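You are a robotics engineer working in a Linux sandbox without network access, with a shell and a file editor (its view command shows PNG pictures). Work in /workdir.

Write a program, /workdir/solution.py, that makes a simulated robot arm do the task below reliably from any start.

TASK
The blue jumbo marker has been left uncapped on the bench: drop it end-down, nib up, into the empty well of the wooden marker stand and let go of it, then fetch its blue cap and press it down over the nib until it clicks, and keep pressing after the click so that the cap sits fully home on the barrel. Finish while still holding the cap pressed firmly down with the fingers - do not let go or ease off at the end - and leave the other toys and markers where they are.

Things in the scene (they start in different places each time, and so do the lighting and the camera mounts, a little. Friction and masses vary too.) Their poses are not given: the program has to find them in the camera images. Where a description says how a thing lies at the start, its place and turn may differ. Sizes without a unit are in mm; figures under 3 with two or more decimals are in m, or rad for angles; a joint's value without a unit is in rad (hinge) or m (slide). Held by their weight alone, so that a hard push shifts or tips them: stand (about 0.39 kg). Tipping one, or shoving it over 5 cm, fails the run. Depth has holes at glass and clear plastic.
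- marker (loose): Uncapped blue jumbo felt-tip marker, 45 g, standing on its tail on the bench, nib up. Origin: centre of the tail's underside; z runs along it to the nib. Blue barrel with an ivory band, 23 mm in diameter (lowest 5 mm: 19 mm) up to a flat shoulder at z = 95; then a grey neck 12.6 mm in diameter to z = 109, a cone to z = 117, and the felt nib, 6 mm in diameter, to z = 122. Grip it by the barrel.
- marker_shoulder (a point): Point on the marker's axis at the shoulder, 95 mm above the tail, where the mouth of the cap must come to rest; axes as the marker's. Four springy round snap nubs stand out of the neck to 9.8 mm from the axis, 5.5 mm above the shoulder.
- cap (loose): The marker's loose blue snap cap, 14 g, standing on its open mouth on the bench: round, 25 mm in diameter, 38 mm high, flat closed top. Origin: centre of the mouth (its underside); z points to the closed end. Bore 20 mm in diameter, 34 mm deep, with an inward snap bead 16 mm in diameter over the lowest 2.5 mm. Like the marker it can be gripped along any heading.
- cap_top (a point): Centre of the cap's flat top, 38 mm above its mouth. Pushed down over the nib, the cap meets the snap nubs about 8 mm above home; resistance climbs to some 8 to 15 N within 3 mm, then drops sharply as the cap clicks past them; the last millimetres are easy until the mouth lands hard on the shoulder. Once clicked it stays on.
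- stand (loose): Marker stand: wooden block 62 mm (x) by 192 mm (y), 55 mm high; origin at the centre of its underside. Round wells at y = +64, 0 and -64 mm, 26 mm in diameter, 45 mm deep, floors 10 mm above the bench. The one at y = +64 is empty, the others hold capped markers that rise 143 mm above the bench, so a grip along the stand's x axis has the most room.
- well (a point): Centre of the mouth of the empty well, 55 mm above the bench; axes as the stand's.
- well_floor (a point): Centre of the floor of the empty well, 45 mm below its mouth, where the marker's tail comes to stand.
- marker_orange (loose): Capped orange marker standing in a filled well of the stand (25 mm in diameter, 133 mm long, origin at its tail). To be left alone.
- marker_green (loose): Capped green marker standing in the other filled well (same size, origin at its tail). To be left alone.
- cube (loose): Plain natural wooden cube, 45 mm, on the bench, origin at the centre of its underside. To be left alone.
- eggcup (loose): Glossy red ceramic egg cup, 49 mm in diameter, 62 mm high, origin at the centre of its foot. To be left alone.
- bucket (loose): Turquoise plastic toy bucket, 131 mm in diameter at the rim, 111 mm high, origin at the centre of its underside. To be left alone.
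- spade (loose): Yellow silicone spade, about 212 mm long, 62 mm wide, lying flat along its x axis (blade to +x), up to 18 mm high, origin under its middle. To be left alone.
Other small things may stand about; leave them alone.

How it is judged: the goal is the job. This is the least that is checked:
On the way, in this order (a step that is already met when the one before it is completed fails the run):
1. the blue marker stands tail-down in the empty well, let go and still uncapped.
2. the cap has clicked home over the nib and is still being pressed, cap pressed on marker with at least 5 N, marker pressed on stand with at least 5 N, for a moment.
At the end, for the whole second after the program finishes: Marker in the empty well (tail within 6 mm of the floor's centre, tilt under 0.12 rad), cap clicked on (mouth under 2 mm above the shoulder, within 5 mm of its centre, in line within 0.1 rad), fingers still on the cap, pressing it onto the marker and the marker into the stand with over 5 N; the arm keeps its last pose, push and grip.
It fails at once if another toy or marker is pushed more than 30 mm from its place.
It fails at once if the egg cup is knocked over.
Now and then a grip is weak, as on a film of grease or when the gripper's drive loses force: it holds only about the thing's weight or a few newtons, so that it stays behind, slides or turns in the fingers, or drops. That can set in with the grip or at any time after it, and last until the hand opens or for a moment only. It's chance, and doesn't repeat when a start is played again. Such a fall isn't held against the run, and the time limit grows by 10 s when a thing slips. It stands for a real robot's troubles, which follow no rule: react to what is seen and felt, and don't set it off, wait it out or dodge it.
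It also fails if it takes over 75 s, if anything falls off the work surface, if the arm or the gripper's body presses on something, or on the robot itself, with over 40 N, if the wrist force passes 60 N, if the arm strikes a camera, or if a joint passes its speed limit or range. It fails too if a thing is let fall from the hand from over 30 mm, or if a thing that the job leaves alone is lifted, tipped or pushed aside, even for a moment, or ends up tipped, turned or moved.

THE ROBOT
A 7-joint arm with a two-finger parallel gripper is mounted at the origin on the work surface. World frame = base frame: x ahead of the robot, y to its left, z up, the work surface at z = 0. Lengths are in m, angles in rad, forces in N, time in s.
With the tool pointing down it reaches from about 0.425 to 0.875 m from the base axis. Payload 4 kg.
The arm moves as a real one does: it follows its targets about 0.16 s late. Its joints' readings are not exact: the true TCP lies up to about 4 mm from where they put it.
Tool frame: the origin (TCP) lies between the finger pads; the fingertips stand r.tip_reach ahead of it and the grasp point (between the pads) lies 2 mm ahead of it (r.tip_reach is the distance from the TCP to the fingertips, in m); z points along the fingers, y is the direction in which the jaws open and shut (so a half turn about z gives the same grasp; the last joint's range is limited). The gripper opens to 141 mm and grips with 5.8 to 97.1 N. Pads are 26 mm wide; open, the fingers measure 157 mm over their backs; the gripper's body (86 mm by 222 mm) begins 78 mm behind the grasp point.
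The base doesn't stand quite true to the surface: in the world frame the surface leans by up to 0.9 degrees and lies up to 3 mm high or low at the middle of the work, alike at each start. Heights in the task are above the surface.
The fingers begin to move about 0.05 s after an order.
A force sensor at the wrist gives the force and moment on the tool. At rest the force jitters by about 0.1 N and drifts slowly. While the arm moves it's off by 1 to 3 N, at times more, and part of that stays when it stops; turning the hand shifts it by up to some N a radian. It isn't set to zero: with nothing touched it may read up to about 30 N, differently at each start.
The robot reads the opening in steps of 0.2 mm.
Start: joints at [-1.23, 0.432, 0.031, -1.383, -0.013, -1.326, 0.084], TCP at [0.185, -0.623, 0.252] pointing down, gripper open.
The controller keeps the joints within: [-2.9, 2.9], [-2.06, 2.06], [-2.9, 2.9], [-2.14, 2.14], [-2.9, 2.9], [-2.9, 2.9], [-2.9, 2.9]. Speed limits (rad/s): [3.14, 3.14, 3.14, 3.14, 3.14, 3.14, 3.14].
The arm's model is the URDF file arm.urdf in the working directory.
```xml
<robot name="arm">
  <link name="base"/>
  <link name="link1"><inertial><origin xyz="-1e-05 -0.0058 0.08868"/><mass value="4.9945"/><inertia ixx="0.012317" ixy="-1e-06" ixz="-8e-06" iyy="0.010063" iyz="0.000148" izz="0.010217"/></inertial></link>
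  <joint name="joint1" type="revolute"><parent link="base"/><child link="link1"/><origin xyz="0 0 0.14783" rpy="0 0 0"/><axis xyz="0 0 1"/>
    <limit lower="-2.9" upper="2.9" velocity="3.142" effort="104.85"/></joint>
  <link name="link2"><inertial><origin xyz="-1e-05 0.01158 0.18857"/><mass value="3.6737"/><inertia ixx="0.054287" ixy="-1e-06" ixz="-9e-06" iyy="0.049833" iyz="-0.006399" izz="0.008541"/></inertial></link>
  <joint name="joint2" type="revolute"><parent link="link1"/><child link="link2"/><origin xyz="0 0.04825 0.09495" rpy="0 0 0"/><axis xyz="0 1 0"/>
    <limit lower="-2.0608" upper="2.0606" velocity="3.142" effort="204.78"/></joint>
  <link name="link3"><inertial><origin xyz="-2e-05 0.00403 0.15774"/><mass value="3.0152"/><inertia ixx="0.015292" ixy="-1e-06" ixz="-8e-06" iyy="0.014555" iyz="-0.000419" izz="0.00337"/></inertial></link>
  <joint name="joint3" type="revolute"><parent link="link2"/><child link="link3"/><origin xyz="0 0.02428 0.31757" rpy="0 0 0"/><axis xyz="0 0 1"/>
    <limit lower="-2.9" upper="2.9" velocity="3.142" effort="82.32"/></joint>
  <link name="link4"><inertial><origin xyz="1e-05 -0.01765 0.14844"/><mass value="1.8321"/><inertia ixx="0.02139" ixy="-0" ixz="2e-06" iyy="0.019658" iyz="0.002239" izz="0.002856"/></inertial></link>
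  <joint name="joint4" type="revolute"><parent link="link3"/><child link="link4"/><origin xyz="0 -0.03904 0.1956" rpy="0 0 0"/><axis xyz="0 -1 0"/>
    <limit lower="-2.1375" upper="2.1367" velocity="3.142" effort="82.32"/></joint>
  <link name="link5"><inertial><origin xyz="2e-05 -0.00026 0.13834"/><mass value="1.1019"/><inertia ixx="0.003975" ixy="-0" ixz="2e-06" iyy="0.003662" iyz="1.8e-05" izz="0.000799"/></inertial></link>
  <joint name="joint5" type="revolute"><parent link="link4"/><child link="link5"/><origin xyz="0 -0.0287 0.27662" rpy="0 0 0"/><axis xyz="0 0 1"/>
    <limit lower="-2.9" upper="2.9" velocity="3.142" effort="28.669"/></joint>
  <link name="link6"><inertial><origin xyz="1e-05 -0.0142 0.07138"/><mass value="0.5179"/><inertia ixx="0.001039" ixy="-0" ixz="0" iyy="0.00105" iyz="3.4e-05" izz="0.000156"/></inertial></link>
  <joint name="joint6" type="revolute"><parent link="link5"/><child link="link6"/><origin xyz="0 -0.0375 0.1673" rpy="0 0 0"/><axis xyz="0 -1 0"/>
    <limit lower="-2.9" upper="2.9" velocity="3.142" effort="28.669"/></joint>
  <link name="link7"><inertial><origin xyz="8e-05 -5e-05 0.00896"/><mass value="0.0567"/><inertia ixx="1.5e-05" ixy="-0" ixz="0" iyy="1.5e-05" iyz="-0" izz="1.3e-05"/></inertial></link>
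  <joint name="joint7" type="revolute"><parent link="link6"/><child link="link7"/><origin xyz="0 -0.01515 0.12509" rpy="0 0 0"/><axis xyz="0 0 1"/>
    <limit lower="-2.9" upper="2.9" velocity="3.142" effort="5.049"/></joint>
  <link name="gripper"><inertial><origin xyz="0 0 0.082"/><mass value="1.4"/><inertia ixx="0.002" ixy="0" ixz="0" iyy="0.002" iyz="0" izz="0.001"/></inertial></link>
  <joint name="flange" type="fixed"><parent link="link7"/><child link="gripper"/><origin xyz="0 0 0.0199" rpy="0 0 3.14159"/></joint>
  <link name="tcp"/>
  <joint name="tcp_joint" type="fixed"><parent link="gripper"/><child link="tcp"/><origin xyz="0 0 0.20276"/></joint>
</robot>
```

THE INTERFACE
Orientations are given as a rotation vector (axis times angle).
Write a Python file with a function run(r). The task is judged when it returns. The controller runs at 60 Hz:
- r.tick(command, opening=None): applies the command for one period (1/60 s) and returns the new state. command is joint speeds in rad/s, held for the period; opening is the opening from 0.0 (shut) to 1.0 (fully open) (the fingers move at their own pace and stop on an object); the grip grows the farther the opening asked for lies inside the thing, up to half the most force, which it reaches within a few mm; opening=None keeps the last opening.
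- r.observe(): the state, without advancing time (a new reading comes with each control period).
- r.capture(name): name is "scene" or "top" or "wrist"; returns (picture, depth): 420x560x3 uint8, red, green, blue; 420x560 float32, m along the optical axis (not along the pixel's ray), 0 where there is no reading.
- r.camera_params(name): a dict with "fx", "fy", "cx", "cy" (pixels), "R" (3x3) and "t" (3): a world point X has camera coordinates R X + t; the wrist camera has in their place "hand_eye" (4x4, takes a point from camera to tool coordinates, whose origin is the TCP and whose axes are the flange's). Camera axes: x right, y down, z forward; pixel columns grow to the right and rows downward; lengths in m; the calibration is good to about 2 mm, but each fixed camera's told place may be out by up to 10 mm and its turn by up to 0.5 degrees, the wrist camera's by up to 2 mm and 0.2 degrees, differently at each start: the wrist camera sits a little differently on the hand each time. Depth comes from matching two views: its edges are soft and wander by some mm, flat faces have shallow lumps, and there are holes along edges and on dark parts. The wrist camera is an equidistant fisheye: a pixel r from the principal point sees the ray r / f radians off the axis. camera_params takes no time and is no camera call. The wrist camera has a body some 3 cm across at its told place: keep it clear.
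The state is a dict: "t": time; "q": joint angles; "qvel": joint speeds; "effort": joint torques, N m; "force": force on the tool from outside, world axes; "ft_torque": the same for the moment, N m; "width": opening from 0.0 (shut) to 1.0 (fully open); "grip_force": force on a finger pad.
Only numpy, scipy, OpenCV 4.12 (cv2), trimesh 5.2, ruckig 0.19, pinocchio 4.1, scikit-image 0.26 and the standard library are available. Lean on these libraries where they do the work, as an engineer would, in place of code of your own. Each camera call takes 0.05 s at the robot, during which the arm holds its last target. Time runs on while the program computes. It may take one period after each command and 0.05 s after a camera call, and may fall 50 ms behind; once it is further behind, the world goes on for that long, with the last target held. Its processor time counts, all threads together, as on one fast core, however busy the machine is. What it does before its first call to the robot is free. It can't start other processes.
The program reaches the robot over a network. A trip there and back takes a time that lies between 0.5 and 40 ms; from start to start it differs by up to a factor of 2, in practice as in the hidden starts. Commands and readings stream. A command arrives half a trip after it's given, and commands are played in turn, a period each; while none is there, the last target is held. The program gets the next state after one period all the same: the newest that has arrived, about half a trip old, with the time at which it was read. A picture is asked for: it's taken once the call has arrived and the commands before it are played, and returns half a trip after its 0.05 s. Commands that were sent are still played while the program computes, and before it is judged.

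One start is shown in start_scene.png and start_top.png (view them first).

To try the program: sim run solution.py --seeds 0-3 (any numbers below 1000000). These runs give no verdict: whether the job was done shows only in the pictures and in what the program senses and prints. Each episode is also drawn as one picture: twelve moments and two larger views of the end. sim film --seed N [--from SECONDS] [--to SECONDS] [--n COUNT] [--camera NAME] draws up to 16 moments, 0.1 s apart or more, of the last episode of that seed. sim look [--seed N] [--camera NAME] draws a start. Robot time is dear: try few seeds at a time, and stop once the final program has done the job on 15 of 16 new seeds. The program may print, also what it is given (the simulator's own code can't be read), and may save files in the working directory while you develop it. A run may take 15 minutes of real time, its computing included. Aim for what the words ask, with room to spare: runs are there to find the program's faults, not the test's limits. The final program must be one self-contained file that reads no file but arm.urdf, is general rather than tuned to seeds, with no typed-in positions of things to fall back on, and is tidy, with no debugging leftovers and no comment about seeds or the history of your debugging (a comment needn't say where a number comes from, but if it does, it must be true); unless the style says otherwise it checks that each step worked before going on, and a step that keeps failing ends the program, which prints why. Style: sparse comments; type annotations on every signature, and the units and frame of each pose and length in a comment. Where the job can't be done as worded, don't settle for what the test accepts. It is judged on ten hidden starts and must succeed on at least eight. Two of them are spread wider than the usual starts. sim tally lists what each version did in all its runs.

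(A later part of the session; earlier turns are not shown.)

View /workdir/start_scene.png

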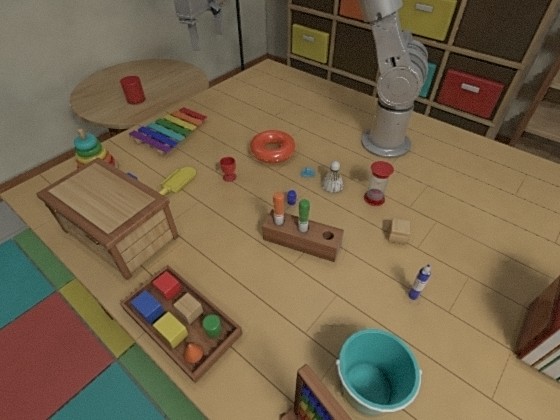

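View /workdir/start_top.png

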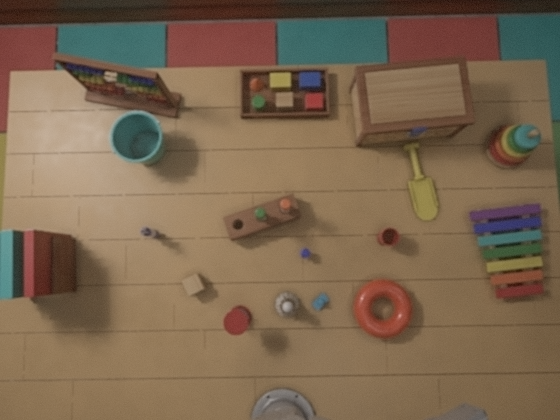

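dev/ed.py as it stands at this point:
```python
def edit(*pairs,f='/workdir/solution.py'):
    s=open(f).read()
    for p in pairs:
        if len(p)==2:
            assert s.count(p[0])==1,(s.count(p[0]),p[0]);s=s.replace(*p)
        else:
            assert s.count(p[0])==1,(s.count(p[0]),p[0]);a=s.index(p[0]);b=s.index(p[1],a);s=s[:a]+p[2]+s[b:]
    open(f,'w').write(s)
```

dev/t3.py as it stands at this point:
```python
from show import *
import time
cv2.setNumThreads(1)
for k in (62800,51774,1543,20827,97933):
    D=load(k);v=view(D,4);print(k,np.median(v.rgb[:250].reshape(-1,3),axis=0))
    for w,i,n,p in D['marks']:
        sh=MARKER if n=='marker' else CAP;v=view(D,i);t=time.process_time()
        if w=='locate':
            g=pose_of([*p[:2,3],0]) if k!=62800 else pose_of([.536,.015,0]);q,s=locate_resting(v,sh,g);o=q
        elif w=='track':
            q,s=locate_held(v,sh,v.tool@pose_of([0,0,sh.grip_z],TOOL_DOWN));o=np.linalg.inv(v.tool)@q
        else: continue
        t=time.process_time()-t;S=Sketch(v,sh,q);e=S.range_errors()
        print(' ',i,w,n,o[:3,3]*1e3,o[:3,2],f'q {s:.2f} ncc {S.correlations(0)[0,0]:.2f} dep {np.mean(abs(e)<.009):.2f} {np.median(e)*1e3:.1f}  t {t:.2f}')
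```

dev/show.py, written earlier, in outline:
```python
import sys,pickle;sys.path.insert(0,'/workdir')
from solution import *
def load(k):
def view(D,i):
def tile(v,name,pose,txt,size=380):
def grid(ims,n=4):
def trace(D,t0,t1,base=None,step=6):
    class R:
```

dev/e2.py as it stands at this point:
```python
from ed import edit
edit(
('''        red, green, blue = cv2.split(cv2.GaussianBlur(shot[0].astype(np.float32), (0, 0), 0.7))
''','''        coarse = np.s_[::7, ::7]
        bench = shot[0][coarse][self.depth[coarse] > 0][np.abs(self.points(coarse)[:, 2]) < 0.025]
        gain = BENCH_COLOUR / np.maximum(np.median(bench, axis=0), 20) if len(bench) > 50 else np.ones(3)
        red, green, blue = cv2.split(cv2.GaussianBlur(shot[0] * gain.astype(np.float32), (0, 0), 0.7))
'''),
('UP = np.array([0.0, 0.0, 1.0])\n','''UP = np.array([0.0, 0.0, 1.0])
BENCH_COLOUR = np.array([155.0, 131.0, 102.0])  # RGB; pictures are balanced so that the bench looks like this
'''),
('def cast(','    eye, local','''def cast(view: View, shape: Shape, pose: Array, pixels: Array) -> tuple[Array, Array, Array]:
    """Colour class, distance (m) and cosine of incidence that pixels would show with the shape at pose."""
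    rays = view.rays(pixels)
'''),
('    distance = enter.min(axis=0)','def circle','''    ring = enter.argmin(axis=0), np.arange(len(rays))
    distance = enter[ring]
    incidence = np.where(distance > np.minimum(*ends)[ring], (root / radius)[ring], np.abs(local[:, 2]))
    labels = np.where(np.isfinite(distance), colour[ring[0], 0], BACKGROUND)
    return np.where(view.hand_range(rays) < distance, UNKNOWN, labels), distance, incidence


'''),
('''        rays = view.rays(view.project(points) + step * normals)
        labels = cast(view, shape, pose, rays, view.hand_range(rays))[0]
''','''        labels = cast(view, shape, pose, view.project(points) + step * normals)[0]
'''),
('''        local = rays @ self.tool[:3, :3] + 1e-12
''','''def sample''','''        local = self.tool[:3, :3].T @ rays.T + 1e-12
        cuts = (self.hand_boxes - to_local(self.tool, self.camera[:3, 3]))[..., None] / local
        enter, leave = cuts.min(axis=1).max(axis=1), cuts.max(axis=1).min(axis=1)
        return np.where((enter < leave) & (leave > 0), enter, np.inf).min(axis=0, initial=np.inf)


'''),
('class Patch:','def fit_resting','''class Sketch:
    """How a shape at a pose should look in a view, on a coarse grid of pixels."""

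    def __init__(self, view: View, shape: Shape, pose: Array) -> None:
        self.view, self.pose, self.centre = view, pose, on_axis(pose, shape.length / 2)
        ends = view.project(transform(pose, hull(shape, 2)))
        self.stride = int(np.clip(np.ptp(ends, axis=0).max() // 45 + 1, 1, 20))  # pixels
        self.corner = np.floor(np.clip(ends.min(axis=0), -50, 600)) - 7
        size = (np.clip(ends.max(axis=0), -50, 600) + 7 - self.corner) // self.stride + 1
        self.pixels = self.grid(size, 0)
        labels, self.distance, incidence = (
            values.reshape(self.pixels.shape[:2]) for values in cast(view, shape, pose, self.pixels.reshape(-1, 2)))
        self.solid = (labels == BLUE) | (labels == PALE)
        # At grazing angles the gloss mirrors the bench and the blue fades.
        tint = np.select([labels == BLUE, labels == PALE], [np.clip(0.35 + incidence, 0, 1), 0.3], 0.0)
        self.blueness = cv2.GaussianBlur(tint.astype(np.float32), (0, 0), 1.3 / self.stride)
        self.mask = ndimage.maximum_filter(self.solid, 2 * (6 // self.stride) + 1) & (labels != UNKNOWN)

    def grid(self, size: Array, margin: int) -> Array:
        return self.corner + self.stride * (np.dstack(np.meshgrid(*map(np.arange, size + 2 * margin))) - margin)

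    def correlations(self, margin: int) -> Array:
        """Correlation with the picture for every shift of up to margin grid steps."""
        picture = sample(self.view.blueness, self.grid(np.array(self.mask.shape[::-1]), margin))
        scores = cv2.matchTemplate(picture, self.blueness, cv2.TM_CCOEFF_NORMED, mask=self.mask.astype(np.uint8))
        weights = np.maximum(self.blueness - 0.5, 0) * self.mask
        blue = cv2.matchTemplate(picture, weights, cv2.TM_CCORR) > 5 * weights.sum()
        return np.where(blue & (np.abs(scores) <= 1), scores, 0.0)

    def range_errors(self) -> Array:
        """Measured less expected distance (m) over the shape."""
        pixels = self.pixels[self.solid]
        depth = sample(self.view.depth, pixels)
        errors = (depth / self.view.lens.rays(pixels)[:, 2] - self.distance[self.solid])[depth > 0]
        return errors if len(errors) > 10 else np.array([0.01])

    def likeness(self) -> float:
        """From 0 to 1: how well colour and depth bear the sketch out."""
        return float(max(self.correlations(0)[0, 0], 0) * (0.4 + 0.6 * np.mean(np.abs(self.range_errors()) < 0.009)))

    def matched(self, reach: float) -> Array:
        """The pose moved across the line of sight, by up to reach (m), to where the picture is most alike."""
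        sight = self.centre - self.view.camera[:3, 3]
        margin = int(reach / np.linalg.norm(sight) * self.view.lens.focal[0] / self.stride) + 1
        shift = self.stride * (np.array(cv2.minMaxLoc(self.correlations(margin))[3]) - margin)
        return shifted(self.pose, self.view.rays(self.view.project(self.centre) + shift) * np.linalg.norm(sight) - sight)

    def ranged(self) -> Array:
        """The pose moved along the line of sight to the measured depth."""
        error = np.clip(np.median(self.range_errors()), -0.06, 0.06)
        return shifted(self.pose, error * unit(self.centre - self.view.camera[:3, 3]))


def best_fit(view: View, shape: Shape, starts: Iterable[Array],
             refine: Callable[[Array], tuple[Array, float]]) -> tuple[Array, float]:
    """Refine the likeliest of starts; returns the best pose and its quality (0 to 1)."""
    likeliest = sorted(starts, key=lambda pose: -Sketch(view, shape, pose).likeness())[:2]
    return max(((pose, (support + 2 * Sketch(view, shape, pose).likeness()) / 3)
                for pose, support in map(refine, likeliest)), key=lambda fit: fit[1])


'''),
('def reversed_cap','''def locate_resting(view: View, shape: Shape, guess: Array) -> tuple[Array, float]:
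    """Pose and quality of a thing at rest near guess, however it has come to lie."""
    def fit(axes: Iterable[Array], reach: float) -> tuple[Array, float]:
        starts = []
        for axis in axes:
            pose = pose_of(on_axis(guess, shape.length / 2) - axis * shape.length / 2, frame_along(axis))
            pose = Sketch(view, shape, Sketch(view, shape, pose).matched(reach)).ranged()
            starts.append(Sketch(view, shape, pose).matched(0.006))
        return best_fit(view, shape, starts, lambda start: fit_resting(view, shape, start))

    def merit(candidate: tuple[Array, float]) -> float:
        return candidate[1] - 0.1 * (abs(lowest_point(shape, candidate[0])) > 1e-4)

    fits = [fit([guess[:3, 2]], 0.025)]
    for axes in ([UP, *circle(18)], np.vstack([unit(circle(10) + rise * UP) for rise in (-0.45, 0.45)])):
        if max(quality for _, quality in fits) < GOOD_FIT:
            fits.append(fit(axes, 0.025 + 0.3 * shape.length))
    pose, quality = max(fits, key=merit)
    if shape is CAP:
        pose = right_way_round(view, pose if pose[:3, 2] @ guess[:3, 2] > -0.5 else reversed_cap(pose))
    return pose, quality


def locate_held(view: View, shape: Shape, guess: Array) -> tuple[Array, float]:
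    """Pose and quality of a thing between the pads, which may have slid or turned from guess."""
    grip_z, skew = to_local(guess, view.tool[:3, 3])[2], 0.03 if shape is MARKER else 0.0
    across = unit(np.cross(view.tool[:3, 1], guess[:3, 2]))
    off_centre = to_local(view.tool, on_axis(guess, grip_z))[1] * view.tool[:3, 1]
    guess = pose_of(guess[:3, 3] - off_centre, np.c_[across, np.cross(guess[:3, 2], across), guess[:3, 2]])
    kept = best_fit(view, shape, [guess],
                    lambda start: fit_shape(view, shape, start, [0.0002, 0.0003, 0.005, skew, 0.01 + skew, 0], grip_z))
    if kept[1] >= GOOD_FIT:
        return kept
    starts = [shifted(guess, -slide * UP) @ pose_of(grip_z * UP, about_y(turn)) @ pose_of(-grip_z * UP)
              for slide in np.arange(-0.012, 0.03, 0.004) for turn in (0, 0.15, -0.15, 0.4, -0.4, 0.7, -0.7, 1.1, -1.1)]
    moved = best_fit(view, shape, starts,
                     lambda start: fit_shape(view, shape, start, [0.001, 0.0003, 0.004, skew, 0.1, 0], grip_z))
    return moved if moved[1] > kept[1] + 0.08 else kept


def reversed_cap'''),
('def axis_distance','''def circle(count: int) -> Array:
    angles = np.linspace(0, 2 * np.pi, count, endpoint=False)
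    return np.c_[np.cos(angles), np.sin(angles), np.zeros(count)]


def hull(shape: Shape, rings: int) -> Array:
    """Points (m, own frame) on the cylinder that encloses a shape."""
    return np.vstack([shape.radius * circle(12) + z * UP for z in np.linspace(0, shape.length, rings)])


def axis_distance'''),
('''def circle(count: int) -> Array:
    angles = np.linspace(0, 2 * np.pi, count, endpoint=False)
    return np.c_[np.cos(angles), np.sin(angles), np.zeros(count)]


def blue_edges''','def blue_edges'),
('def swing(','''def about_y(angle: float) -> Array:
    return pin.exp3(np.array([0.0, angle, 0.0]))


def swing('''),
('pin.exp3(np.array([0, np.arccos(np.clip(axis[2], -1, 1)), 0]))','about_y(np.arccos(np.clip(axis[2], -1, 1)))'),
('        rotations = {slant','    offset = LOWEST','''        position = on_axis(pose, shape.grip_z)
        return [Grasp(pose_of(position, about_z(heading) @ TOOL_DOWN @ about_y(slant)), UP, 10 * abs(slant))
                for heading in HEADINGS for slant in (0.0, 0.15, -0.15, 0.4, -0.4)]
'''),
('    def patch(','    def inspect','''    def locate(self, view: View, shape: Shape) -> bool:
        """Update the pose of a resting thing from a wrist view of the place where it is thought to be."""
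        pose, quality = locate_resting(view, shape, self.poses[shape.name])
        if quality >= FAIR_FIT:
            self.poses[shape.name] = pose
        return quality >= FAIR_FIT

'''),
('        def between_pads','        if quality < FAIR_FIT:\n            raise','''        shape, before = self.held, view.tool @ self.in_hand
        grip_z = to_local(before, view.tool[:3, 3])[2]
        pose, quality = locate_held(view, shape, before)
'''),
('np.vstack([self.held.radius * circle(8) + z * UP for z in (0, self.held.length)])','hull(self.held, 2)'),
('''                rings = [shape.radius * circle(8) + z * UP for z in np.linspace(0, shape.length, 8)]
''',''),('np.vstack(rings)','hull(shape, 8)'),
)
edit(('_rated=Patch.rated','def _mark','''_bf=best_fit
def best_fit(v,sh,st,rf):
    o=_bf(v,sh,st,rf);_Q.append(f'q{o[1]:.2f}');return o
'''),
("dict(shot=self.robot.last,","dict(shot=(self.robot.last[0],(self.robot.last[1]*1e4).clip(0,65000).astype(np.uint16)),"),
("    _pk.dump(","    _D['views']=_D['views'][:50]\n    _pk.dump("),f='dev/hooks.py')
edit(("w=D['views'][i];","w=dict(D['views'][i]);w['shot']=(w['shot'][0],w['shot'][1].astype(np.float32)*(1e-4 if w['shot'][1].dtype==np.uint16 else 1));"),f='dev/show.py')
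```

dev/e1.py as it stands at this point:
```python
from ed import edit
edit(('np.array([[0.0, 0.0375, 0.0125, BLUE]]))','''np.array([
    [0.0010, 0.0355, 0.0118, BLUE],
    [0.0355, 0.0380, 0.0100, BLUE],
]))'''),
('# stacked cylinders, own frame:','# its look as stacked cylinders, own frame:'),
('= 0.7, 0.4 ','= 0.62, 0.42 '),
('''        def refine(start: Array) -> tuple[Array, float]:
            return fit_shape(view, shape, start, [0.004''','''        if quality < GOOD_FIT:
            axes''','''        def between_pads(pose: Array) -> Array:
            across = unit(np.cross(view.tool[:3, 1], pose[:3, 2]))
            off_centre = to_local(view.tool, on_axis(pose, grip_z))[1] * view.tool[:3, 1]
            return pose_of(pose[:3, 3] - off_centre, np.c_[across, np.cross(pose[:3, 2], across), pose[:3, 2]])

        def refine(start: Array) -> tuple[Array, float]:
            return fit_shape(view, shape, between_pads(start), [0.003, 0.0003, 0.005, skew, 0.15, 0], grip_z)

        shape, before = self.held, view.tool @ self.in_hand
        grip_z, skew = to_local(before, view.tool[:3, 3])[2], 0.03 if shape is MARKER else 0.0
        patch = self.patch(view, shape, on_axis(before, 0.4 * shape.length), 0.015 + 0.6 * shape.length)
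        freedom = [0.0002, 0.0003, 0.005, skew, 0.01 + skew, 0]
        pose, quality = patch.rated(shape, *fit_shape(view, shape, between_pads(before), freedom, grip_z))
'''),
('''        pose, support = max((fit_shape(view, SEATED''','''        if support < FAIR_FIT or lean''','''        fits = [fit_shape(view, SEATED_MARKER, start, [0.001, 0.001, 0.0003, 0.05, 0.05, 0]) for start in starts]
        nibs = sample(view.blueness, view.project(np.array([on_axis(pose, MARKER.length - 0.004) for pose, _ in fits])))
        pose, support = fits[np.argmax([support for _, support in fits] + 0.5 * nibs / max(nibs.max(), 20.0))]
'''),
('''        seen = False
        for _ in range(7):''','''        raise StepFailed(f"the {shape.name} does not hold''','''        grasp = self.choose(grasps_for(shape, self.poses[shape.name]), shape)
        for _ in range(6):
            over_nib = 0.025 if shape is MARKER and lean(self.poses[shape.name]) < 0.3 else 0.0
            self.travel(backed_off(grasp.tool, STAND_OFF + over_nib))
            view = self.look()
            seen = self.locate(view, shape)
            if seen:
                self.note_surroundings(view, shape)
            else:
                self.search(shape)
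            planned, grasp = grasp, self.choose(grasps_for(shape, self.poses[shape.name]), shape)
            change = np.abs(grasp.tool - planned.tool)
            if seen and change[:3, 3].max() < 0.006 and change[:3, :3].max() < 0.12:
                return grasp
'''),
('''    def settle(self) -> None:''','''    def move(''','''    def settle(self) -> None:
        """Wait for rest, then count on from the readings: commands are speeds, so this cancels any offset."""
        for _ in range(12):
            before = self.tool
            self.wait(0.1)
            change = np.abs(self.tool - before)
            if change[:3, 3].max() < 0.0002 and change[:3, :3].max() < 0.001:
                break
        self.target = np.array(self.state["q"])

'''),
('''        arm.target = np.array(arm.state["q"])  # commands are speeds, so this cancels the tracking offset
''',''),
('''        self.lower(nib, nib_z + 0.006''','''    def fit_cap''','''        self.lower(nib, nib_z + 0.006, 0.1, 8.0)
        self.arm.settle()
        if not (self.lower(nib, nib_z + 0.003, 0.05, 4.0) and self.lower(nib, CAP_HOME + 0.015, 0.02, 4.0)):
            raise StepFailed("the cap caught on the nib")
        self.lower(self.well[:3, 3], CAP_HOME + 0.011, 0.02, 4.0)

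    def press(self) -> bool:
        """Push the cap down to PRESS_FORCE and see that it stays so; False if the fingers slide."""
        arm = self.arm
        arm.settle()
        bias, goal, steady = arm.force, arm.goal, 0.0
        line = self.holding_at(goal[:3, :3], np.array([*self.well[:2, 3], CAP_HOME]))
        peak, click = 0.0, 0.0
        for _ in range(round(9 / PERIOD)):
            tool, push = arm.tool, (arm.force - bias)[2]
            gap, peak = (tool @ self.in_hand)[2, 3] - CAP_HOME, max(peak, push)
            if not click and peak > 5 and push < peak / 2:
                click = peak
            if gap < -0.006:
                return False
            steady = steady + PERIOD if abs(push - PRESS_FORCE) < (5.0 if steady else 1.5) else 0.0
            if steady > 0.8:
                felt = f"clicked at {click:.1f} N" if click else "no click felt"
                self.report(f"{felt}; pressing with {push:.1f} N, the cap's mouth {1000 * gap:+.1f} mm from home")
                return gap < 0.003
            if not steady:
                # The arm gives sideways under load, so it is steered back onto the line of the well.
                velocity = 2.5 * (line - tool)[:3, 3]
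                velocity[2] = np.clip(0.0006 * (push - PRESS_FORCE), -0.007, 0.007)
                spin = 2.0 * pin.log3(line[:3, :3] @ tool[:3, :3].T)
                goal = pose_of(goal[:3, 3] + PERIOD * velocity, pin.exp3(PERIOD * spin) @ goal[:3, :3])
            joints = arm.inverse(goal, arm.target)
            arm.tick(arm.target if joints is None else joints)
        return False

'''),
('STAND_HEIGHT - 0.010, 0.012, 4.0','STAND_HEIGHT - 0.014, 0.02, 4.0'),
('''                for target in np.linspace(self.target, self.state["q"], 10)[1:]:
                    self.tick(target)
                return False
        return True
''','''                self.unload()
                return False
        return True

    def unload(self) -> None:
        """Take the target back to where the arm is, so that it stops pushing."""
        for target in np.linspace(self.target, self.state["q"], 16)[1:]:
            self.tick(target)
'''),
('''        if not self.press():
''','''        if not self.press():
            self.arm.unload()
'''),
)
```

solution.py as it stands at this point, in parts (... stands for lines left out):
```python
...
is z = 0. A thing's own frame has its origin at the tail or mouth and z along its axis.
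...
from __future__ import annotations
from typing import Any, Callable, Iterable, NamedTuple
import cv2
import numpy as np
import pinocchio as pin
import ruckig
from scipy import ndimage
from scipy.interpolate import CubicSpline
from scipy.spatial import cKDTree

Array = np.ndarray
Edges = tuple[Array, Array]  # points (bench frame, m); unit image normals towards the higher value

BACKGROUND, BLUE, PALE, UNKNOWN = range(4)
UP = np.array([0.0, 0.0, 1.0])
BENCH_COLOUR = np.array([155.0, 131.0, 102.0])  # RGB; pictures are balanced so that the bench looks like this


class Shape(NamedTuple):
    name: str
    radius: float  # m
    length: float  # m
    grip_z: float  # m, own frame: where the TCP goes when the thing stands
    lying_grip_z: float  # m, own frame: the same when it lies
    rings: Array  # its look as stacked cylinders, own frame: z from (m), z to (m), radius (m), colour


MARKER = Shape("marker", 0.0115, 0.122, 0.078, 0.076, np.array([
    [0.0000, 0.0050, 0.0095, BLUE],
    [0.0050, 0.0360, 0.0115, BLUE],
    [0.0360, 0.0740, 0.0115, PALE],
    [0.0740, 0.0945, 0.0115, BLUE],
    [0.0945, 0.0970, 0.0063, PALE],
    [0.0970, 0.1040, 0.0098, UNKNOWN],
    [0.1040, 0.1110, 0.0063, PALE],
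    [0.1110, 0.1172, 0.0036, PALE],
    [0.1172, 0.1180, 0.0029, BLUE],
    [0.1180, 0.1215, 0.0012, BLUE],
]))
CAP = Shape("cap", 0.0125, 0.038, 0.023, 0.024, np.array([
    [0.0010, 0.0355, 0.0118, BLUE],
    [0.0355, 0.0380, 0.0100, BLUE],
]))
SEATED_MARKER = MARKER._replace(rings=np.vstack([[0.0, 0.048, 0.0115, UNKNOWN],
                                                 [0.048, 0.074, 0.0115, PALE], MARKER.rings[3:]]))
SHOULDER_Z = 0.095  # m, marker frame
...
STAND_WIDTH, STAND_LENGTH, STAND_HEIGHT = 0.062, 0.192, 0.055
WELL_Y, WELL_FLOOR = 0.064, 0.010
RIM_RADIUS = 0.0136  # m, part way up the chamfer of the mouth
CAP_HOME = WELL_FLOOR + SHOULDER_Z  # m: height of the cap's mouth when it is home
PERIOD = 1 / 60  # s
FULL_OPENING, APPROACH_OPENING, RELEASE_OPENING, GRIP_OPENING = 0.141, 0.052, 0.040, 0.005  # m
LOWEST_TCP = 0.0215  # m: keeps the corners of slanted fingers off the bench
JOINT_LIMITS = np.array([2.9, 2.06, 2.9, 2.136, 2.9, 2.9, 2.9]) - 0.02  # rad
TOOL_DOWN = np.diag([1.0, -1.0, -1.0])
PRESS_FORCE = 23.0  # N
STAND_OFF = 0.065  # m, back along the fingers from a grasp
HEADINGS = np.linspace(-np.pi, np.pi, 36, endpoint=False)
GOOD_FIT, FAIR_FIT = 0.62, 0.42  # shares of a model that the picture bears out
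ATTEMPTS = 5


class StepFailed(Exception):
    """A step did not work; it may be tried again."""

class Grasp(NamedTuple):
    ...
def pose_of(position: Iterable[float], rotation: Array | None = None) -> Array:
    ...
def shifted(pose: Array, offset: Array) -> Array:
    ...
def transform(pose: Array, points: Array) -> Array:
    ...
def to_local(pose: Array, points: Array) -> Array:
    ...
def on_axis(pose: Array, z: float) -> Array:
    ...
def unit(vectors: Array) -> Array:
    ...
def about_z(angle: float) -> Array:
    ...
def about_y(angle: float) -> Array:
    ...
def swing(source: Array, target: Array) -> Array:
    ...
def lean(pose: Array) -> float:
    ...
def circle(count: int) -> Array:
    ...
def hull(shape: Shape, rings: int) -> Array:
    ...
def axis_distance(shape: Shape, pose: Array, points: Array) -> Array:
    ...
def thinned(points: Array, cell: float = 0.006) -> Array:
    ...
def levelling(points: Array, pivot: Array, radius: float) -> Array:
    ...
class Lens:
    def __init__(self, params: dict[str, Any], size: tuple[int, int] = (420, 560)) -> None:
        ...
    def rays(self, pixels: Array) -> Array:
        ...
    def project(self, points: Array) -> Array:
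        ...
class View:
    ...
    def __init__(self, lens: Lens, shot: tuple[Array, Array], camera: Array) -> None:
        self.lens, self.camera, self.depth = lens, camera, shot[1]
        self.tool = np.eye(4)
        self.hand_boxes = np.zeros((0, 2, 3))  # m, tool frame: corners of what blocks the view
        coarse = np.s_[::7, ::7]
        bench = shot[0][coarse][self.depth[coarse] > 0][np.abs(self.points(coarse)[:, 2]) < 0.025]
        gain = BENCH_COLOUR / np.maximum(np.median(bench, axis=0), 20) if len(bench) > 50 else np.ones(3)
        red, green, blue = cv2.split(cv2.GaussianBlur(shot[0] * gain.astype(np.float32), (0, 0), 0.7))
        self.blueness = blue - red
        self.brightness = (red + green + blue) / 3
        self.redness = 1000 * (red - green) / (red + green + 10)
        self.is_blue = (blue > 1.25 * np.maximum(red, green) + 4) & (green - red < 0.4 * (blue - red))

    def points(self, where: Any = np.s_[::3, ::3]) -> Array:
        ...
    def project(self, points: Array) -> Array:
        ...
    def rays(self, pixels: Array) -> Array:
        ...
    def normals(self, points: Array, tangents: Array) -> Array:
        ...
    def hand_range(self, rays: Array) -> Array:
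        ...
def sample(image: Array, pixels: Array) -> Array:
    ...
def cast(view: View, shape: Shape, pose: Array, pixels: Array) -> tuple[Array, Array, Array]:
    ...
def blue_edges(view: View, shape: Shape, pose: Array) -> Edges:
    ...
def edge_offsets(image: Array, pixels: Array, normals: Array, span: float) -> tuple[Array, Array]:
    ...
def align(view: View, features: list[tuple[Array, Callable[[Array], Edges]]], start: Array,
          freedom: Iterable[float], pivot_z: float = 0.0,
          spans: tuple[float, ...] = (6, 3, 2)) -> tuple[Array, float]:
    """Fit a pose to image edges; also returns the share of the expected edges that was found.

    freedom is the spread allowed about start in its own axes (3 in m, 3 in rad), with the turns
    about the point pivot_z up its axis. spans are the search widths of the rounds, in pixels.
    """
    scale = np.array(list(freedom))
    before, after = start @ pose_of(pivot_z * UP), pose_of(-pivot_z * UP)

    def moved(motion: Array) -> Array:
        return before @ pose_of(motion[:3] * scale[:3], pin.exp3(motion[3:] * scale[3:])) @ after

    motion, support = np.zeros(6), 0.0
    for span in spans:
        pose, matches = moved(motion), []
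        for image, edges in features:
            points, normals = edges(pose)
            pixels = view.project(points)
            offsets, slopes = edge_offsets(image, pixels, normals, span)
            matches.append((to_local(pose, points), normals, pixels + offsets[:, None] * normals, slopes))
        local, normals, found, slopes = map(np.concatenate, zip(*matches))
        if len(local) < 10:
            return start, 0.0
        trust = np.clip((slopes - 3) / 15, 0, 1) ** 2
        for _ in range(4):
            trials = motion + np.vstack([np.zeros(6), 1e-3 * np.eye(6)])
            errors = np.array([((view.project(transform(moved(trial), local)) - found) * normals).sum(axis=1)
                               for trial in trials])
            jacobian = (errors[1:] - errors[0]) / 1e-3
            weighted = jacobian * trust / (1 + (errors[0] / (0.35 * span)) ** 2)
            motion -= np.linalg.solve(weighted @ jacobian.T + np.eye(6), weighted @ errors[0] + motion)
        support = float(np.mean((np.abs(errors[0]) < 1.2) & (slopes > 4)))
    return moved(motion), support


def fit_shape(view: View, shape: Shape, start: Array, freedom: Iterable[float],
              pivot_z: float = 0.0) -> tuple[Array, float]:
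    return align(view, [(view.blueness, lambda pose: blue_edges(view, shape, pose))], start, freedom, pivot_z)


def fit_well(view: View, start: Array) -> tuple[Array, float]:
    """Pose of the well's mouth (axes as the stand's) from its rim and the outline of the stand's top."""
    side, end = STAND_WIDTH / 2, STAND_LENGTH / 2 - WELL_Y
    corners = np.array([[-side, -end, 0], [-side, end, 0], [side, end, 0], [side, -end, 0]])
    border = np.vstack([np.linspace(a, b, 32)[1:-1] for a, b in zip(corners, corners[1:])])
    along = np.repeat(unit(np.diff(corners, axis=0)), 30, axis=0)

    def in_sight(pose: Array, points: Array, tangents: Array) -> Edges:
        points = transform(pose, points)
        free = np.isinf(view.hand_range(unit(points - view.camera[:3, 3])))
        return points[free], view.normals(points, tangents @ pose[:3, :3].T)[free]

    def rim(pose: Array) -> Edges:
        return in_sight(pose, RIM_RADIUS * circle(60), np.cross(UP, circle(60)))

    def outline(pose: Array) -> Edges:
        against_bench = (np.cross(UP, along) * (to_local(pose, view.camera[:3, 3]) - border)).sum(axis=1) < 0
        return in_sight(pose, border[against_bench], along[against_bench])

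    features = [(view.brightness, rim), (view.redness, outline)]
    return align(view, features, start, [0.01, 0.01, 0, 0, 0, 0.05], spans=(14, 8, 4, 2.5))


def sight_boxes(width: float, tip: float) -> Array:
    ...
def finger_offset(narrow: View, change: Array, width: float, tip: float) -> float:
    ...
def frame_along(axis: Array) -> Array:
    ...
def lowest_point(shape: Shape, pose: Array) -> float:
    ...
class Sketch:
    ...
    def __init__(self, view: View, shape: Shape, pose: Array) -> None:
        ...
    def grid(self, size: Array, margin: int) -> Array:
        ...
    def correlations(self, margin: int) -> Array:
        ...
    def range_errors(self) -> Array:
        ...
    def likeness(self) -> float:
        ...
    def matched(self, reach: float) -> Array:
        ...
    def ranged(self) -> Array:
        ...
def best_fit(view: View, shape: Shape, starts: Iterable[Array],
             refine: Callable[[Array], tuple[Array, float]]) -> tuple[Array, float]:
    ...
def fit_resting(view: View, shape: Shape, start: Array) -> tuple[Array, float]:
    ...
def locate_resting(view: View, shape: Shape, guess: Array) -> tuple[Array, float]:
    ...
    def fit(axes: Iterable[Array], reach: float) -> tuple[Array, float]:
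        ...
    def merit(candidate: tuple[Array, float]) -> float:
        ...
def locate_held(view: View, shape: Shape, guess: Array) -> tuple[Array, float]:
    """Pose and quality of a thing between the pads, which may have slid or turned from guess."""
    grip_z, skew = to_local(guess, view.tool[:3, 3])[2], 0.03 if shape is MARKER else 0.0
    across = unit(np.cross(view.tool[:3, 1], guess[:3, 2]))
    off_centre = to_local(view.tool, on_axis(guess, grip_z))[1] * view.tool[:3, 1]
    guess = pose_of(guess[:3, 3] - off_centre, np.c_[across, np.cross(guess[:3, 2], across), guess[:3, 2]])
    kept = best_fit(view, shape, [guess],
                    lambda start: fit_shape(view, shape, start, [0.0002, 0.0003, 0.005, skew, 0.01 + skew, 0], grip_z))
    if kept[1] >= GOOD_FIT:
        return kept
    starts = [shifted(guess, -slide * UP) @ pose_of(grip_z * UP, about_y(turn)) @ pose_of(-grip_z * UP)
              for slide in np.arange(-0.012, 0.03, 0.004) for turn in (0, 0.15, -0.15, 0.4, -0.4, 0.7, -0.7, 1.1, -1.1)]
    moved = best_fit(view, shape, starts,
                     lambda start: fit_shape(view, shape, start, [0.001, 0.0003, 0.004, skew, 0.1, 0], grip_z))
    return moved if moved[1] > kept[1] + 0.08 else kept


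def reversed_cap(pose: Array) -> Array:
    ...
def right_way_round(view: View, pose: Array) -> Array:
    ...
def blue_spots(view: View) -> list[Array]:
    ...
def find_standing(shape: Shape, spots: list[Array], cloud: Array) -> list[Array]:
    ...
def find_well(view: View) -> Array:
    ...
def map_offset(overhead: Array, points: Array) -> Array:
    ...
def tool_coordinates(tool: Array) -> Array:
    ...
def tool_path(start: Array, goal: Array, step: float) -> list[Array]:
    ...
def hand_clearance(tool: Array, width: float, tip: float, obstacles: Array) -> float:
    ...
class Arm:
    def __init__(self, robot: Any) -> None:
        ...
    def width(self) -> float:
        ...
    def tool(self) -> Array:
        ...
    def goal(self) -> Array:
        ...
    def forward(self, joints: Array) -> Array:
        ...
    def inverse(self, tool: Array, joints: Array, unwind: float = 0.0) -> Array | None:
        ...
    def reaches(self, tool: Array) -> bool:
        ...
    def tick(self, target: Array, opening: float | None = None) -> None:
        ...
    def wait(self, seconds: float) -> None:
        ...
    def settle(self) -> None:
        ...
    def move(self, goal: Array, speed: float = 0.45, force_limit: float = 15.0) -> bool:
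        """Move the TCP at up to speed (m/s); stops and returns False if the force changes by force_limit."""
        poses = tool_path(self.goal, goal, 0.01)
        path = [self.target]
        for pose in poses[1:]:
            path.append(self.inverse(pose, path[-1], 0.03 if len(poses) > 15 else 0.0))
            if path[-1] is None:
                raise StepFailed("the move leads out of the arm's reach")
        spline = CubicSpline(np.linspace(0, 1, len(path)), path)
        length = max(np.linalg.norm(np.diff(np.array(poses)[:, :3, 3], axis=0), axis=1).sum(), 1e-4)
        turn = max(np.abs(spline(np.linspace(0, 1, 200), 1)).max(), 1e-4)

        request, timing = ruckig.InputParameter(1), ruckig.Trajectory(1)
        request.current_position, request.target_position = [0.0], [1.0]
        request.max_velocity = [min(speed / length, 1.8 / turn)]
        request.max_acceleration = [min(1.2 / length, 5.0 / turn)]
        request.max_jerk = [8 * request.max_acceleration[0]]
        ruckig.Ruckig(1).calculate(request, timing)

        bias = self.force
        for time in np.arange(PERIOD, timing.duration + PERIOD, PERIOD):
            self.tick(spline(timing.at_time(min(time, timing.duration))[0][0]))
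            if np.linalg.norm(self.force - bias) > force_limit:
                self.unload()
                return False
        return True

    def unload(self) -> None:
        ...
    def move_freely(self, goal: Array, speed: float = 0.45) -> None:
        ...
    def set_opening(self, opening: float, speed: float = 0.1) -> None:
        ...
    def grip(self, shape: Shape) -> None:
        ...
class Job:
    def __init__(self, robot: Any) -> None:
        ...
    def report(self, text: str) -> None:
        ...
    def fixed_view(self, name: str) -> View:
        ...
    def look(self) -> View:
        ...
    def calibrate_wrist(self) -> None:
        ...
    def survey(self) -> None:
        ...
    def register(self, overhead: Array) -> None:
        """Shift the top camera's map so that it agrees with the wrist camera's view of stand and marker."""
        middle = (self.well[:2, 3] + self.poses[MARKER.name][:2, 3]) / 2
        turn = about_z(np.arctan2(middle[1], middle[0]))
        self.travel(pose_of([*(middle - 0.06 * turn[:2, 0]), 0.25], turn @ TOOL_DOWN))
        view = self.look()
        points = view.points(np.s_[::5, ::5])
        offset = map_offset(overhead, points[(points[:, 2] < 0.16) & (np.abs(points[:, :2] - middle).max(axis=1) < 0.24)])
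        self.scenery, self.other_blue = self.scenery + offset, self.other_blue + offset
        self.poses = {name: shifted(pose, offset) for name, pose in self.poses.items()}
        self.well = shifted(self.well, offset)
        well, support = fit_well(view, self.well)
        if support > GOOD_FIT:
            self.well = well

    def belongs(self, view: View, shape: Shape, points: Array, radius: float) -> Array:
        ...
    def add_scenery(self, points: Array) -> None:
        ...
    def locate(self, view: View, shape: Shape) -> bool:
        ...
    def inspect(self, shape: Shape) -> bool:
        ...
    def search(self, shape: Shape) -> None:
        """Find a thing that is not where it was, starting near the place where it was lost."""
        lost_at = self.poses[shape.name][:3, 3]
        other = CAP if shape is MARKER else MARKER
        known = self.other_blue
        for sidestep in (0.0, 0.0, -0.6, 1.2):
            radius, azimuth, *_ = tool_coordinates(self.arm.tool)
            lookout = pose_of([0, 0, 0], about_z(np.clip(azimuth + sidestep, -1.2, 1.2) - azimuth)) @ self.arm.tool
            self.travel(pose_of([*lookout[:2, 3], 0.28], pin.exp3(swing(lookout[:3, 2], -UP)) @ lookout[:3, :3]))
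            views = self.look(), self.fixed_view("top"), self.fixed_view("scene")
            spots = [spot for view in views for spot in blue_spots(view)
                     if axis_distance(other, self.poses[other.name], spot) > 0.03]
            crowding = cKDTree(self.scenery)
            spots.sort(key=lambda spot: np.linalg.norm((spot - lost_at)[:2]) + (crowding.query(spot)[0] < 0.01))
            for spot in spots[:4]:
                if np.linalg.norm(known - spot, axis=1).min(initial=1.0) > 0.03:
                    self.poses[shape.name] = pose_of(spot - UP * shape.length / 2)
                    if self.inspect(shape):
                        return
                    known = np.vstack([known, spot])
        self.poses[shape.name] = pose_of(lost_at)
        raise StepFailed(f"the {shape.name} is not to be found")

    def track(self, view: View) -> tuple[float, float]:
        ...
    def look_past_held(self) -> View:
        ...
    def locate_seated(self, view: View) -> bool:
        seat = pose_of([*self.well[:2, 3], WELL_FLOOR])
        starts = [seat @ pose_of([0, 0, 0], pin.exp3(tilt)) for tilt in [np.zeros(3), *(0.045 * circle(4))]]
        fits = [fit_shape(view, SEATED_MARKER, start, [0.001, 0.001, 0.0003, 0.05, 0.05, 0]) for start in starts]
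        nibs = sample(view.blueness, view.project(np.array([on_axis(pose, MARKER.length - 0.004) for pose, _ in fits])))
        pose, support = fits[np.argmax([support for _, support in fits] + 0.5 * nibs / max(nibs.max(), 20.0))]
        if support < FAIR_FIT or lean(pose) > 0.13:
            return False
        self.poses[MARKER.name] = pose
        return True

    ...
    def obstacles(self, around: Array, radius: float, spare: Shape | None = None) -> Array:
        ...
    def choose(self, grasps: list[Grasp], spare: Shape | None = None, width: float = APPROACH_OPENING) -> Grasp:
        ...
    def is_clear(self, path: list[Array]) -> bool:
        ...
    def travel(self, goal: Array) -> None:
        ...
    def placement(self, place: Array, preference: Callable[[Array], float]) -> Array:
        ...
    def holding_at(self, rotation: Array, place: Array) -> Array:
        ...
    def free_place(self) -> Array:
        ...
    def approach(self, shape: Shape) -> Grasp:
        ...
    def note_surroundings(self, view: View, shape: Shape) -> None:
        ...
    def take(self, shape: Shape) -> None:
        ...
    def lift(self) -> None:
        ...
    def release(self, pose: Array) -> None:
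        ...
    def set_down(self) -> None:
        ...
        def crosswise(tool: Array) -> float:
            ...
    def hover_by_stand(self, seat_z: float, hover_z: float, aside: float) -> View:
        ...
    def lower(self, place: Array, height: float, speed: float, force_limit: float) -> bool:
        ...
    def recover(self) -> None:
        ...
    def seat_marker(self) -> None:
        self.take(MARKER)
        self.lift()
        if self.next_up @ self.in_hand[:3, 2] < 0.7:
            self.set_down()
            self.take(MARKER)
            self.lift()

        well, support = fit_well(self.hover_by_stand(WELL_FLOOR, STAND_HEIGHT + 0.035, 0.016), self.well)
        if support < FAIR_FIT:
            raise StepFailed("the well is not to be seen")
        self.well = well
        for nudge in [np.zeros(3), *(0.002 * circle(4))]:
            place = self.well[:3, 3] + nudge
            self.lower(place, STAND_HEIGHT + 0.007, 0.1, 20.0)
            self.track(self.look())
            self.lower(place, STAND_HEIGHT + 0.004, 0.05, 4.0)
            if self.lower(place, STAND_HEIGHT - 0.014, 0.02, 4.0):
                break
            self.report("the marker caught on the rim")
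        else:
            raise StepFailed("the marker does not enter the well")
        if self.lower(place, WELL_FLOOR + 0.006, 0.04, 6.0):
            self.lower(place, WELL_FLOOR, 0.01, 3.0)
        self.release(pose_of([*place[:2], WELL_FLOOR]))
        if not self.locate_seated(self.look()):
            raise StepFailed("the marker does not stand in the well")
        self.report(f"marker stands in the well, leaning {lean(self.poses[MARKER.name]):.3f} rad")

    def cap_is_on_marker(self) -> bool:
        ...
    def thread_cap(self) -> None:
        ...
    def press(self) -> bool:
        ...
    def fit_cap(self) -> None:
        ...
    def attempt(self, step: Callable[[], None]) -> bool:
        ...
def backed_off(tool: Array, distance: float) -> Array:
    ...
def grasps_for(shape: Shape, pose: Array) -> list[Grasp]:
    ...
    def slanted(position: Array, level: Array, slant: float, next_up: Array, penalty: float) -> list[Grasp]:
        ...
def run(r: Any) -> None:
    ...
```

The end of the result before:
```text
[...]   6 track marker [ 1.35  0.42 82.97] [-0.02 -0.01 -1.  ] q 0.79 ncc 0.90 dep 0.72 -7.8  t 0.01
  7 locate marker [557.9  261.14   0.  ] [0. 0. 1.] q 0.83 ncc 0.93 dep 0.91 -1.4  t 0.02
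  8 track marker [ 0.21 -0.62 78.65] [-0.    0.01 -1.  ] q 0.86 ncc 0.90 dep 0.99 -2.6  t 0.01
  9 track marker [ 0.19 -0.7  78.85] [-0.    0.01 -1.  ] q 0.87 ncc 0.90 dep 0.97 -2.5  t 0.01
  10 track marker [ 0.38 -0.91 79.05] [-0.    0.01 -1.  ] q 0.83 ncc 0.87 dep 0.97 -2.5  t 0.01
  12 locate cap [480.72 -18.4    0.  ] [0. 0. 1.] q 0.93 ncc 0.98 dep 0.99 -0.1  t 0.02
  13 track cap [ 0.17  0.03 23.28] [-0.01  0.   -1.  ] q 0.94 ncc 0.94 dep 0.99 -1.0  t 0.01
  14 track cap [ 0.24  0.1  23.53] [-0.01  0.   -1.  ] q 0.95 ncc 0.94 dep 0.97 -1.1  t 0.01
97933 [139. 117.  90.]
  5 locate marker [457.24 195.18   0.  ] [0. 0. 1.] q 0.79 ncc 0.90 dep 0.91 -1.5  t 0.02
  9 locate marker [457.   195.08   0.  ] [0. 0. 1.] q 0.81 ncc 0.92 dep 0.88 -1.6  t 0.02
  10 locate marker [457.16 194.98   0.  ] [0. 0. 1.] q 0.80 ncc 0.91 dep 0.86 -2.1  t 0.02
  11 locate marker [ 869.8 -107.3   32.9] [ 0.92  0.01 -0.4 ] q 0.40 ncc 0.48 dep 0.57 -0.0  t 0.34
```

```bash
cd /workdir; cat > dev/e3.py <<'E'
from ed import edit
edit(
('        coarse = np.s_[::7, ::7]','        self.blueness = blue','        red, green, blue = cv2.split(cv2.GaussianBlur(shot[0].astype(np.float32), (0, 0), 0.7))\n'),
('BENCH_COLOUR = np','\n\nclass Shape',''),
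('GOOD_FIT, FAIR_FIT = 0.62, 0.42  # shares of a model that the picture bears out','GOOD_FIT, FAIR_FIT, FAIR_SUPPORT = 0.7, 0.56, 0.42  # shares of a model that the picture bears out'),
('''    kept = best_fit(view, shape, [guess],''','''    starts = [shifted(guess, -slide''','''
    def refine(start: Array) -> tuple[Array, float]:
        return fit_shape(view, shape, start, [0.0002, 0.0003, 0.005, skew, 0.01 + skew, 0], grip_z)

    kept = best_fit(view, shape, [guess], refine)
    ranged = Sketch(view, shape, kept[0]).ranged()
    if np.abs(ranged - kept[0]).max() > 0.005:
        kept = best_fit(view, shape, [guess, ranged], refine)
    if kept[1] >= GOOD_FIT:
        return kept
'''),
('        starts = [seat @','''            return False
        self.poses[MARKER''','''        tilts = np.vstack([np.zeros(3), 0.02 * circle(6), 0.04 * circle(10), 0.065 * circle(14)])
        pose, quality = best_fit(
            view, SEATED_MARKER, [seat @ pose_of([0, 0, 0], pin.exp3(tilt)) for tilt in tilts],
            lambda start: fit_shape(view, SEATED_MARKER, start, [0.001, 0.001, 0.0003, 0.03, 0.03, 0], spans=(3, 2)))
        if quality < FAIR_FIT or lean(pose) > 0.13:
'''),
('''              pivot_z: float = 0.0) -> tuple[Array, float]:
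    return align(view, [(view.blueness, lambda pose: blue_edges(view, shape, pose))], start, freedom, pivot_z)''',
'''              pivot_z: float = 0.0, spans: tuple[float, ...] = (4, 3, 2)) -> tuple[Array, float]:
    return align(view, [(view.blueness, lambda pose: blue_edges(view, shape, pose))], start, freedom, pivot_z, spans)'''),
('''pivot_z: float = 0.0,
          spans: tuple[float, ...] = (6, 3, 2)) ->''','pivot_z: float, spans: tuple[float, ...]) ->'),
('0.05], spans=(14, 8, 4, 2.5))','0.05], 0.0, (14, 8, 4, 2.5))'),
('''        if support > GOOD_FIT:
            self.well = well
''','''        if support > FAIR_SUPPORT:
            self.well = well
        for shape in (MARKER, CAP):
            start = Sketch(view, shape, self.poses[shape.name]).matched(0.02)
            pose, quality = best_fit(view, shape, [start], lambda guess: fit_resting(view, shape, guess))
            if quality > FAIR_FIT:
                self.poses[shape.name] = pose
'''),
('''        if support < FAIR_FIT:
            raise StepFailed("the well''','''        if support < FAIR_SUPPORT:
            raise StepFailed("the well'''),
('''            crowding = cKDTree''','''        self.poses[shape.name] = pose_of(lost_at)''','''            crowding = cKDTree(self.scenery)
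            for spot in sorted(spots, key=lambda spot: np.linalg.norm((spot - lost_at)[:2])):
                is_new = crowding.query(spot)[0] > 0.015 or np.linalg.norm((spot - lost_at)[:2]) < 0.13
                if is_new and np.linalg.norm(known - spot, axis=1).min(initial=1.0) > 0.03:
                    self.poses[shape.name] = pose_of(spot - UP * shape.length / 2)
                    if self.inspect(shape):
                        return
                    known = np.vstack([known, spot])
                    break
'''),
)
E
python dev/e3.py; python dev/t3.py | awk '{print $1,$2,$3,$(NF-7)}' | tr '\n' ';'; cat > dev/t4.py <<'E'
from show import *
ims=[]
for k in (51774,1543,20827,97933):
    D=load(k)
    for w,i,n,p in D['marks']:
        if w=='well':
            v=view(D,i);well=p;q,s=fit_well(v,p);print(k,i,(q-p)[:2,3]*1e3,s,np.arctan2(q[1,0],q[0,0])-np.arctan2(p[1,0],p[0,0]));ims.append(tile(v,n,p,f'{k} {i}'))
        if w=='seated':
            j=Job.__new__(Job);j.well=well;j.poses={};v=view(D,i);print(j.locate_seated(v),Sketch(v,SEATED_MARKER,j.poses['marker']).likeness());ims.append(tile(v,n,j.poses['marker'],f'{k} {i}'))
grid(ims)
E
python dev/t4.py
```

View /workdir/m.png

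```text
51774 4 [-0. -0.] 0.8066666666666666 -0.0011620867295463952
51774 8 [-0.03  0.08] 0.85 -0.0021623241464082572
True 0.8837452243674885
True 0.8621351215839387
1543 4 [-0.01  0.  ] 0.7266666666666667 0.000163460570715257
20827 4 [-0.04 -0.02] 0.6444444444444445 -0.0012805476821836637
20827 9 [0.01 0.02] 0.7222222222222222 -0.0019127258824591653
True 0.8981438751267914
True 0.8627591418183369
97933 4 [-0.01 -0.01] 0.55 0.002123824621354631
awk: cmd. line:1: (FILENAME=- FNR=1) fatal: attempt to access field -3
```

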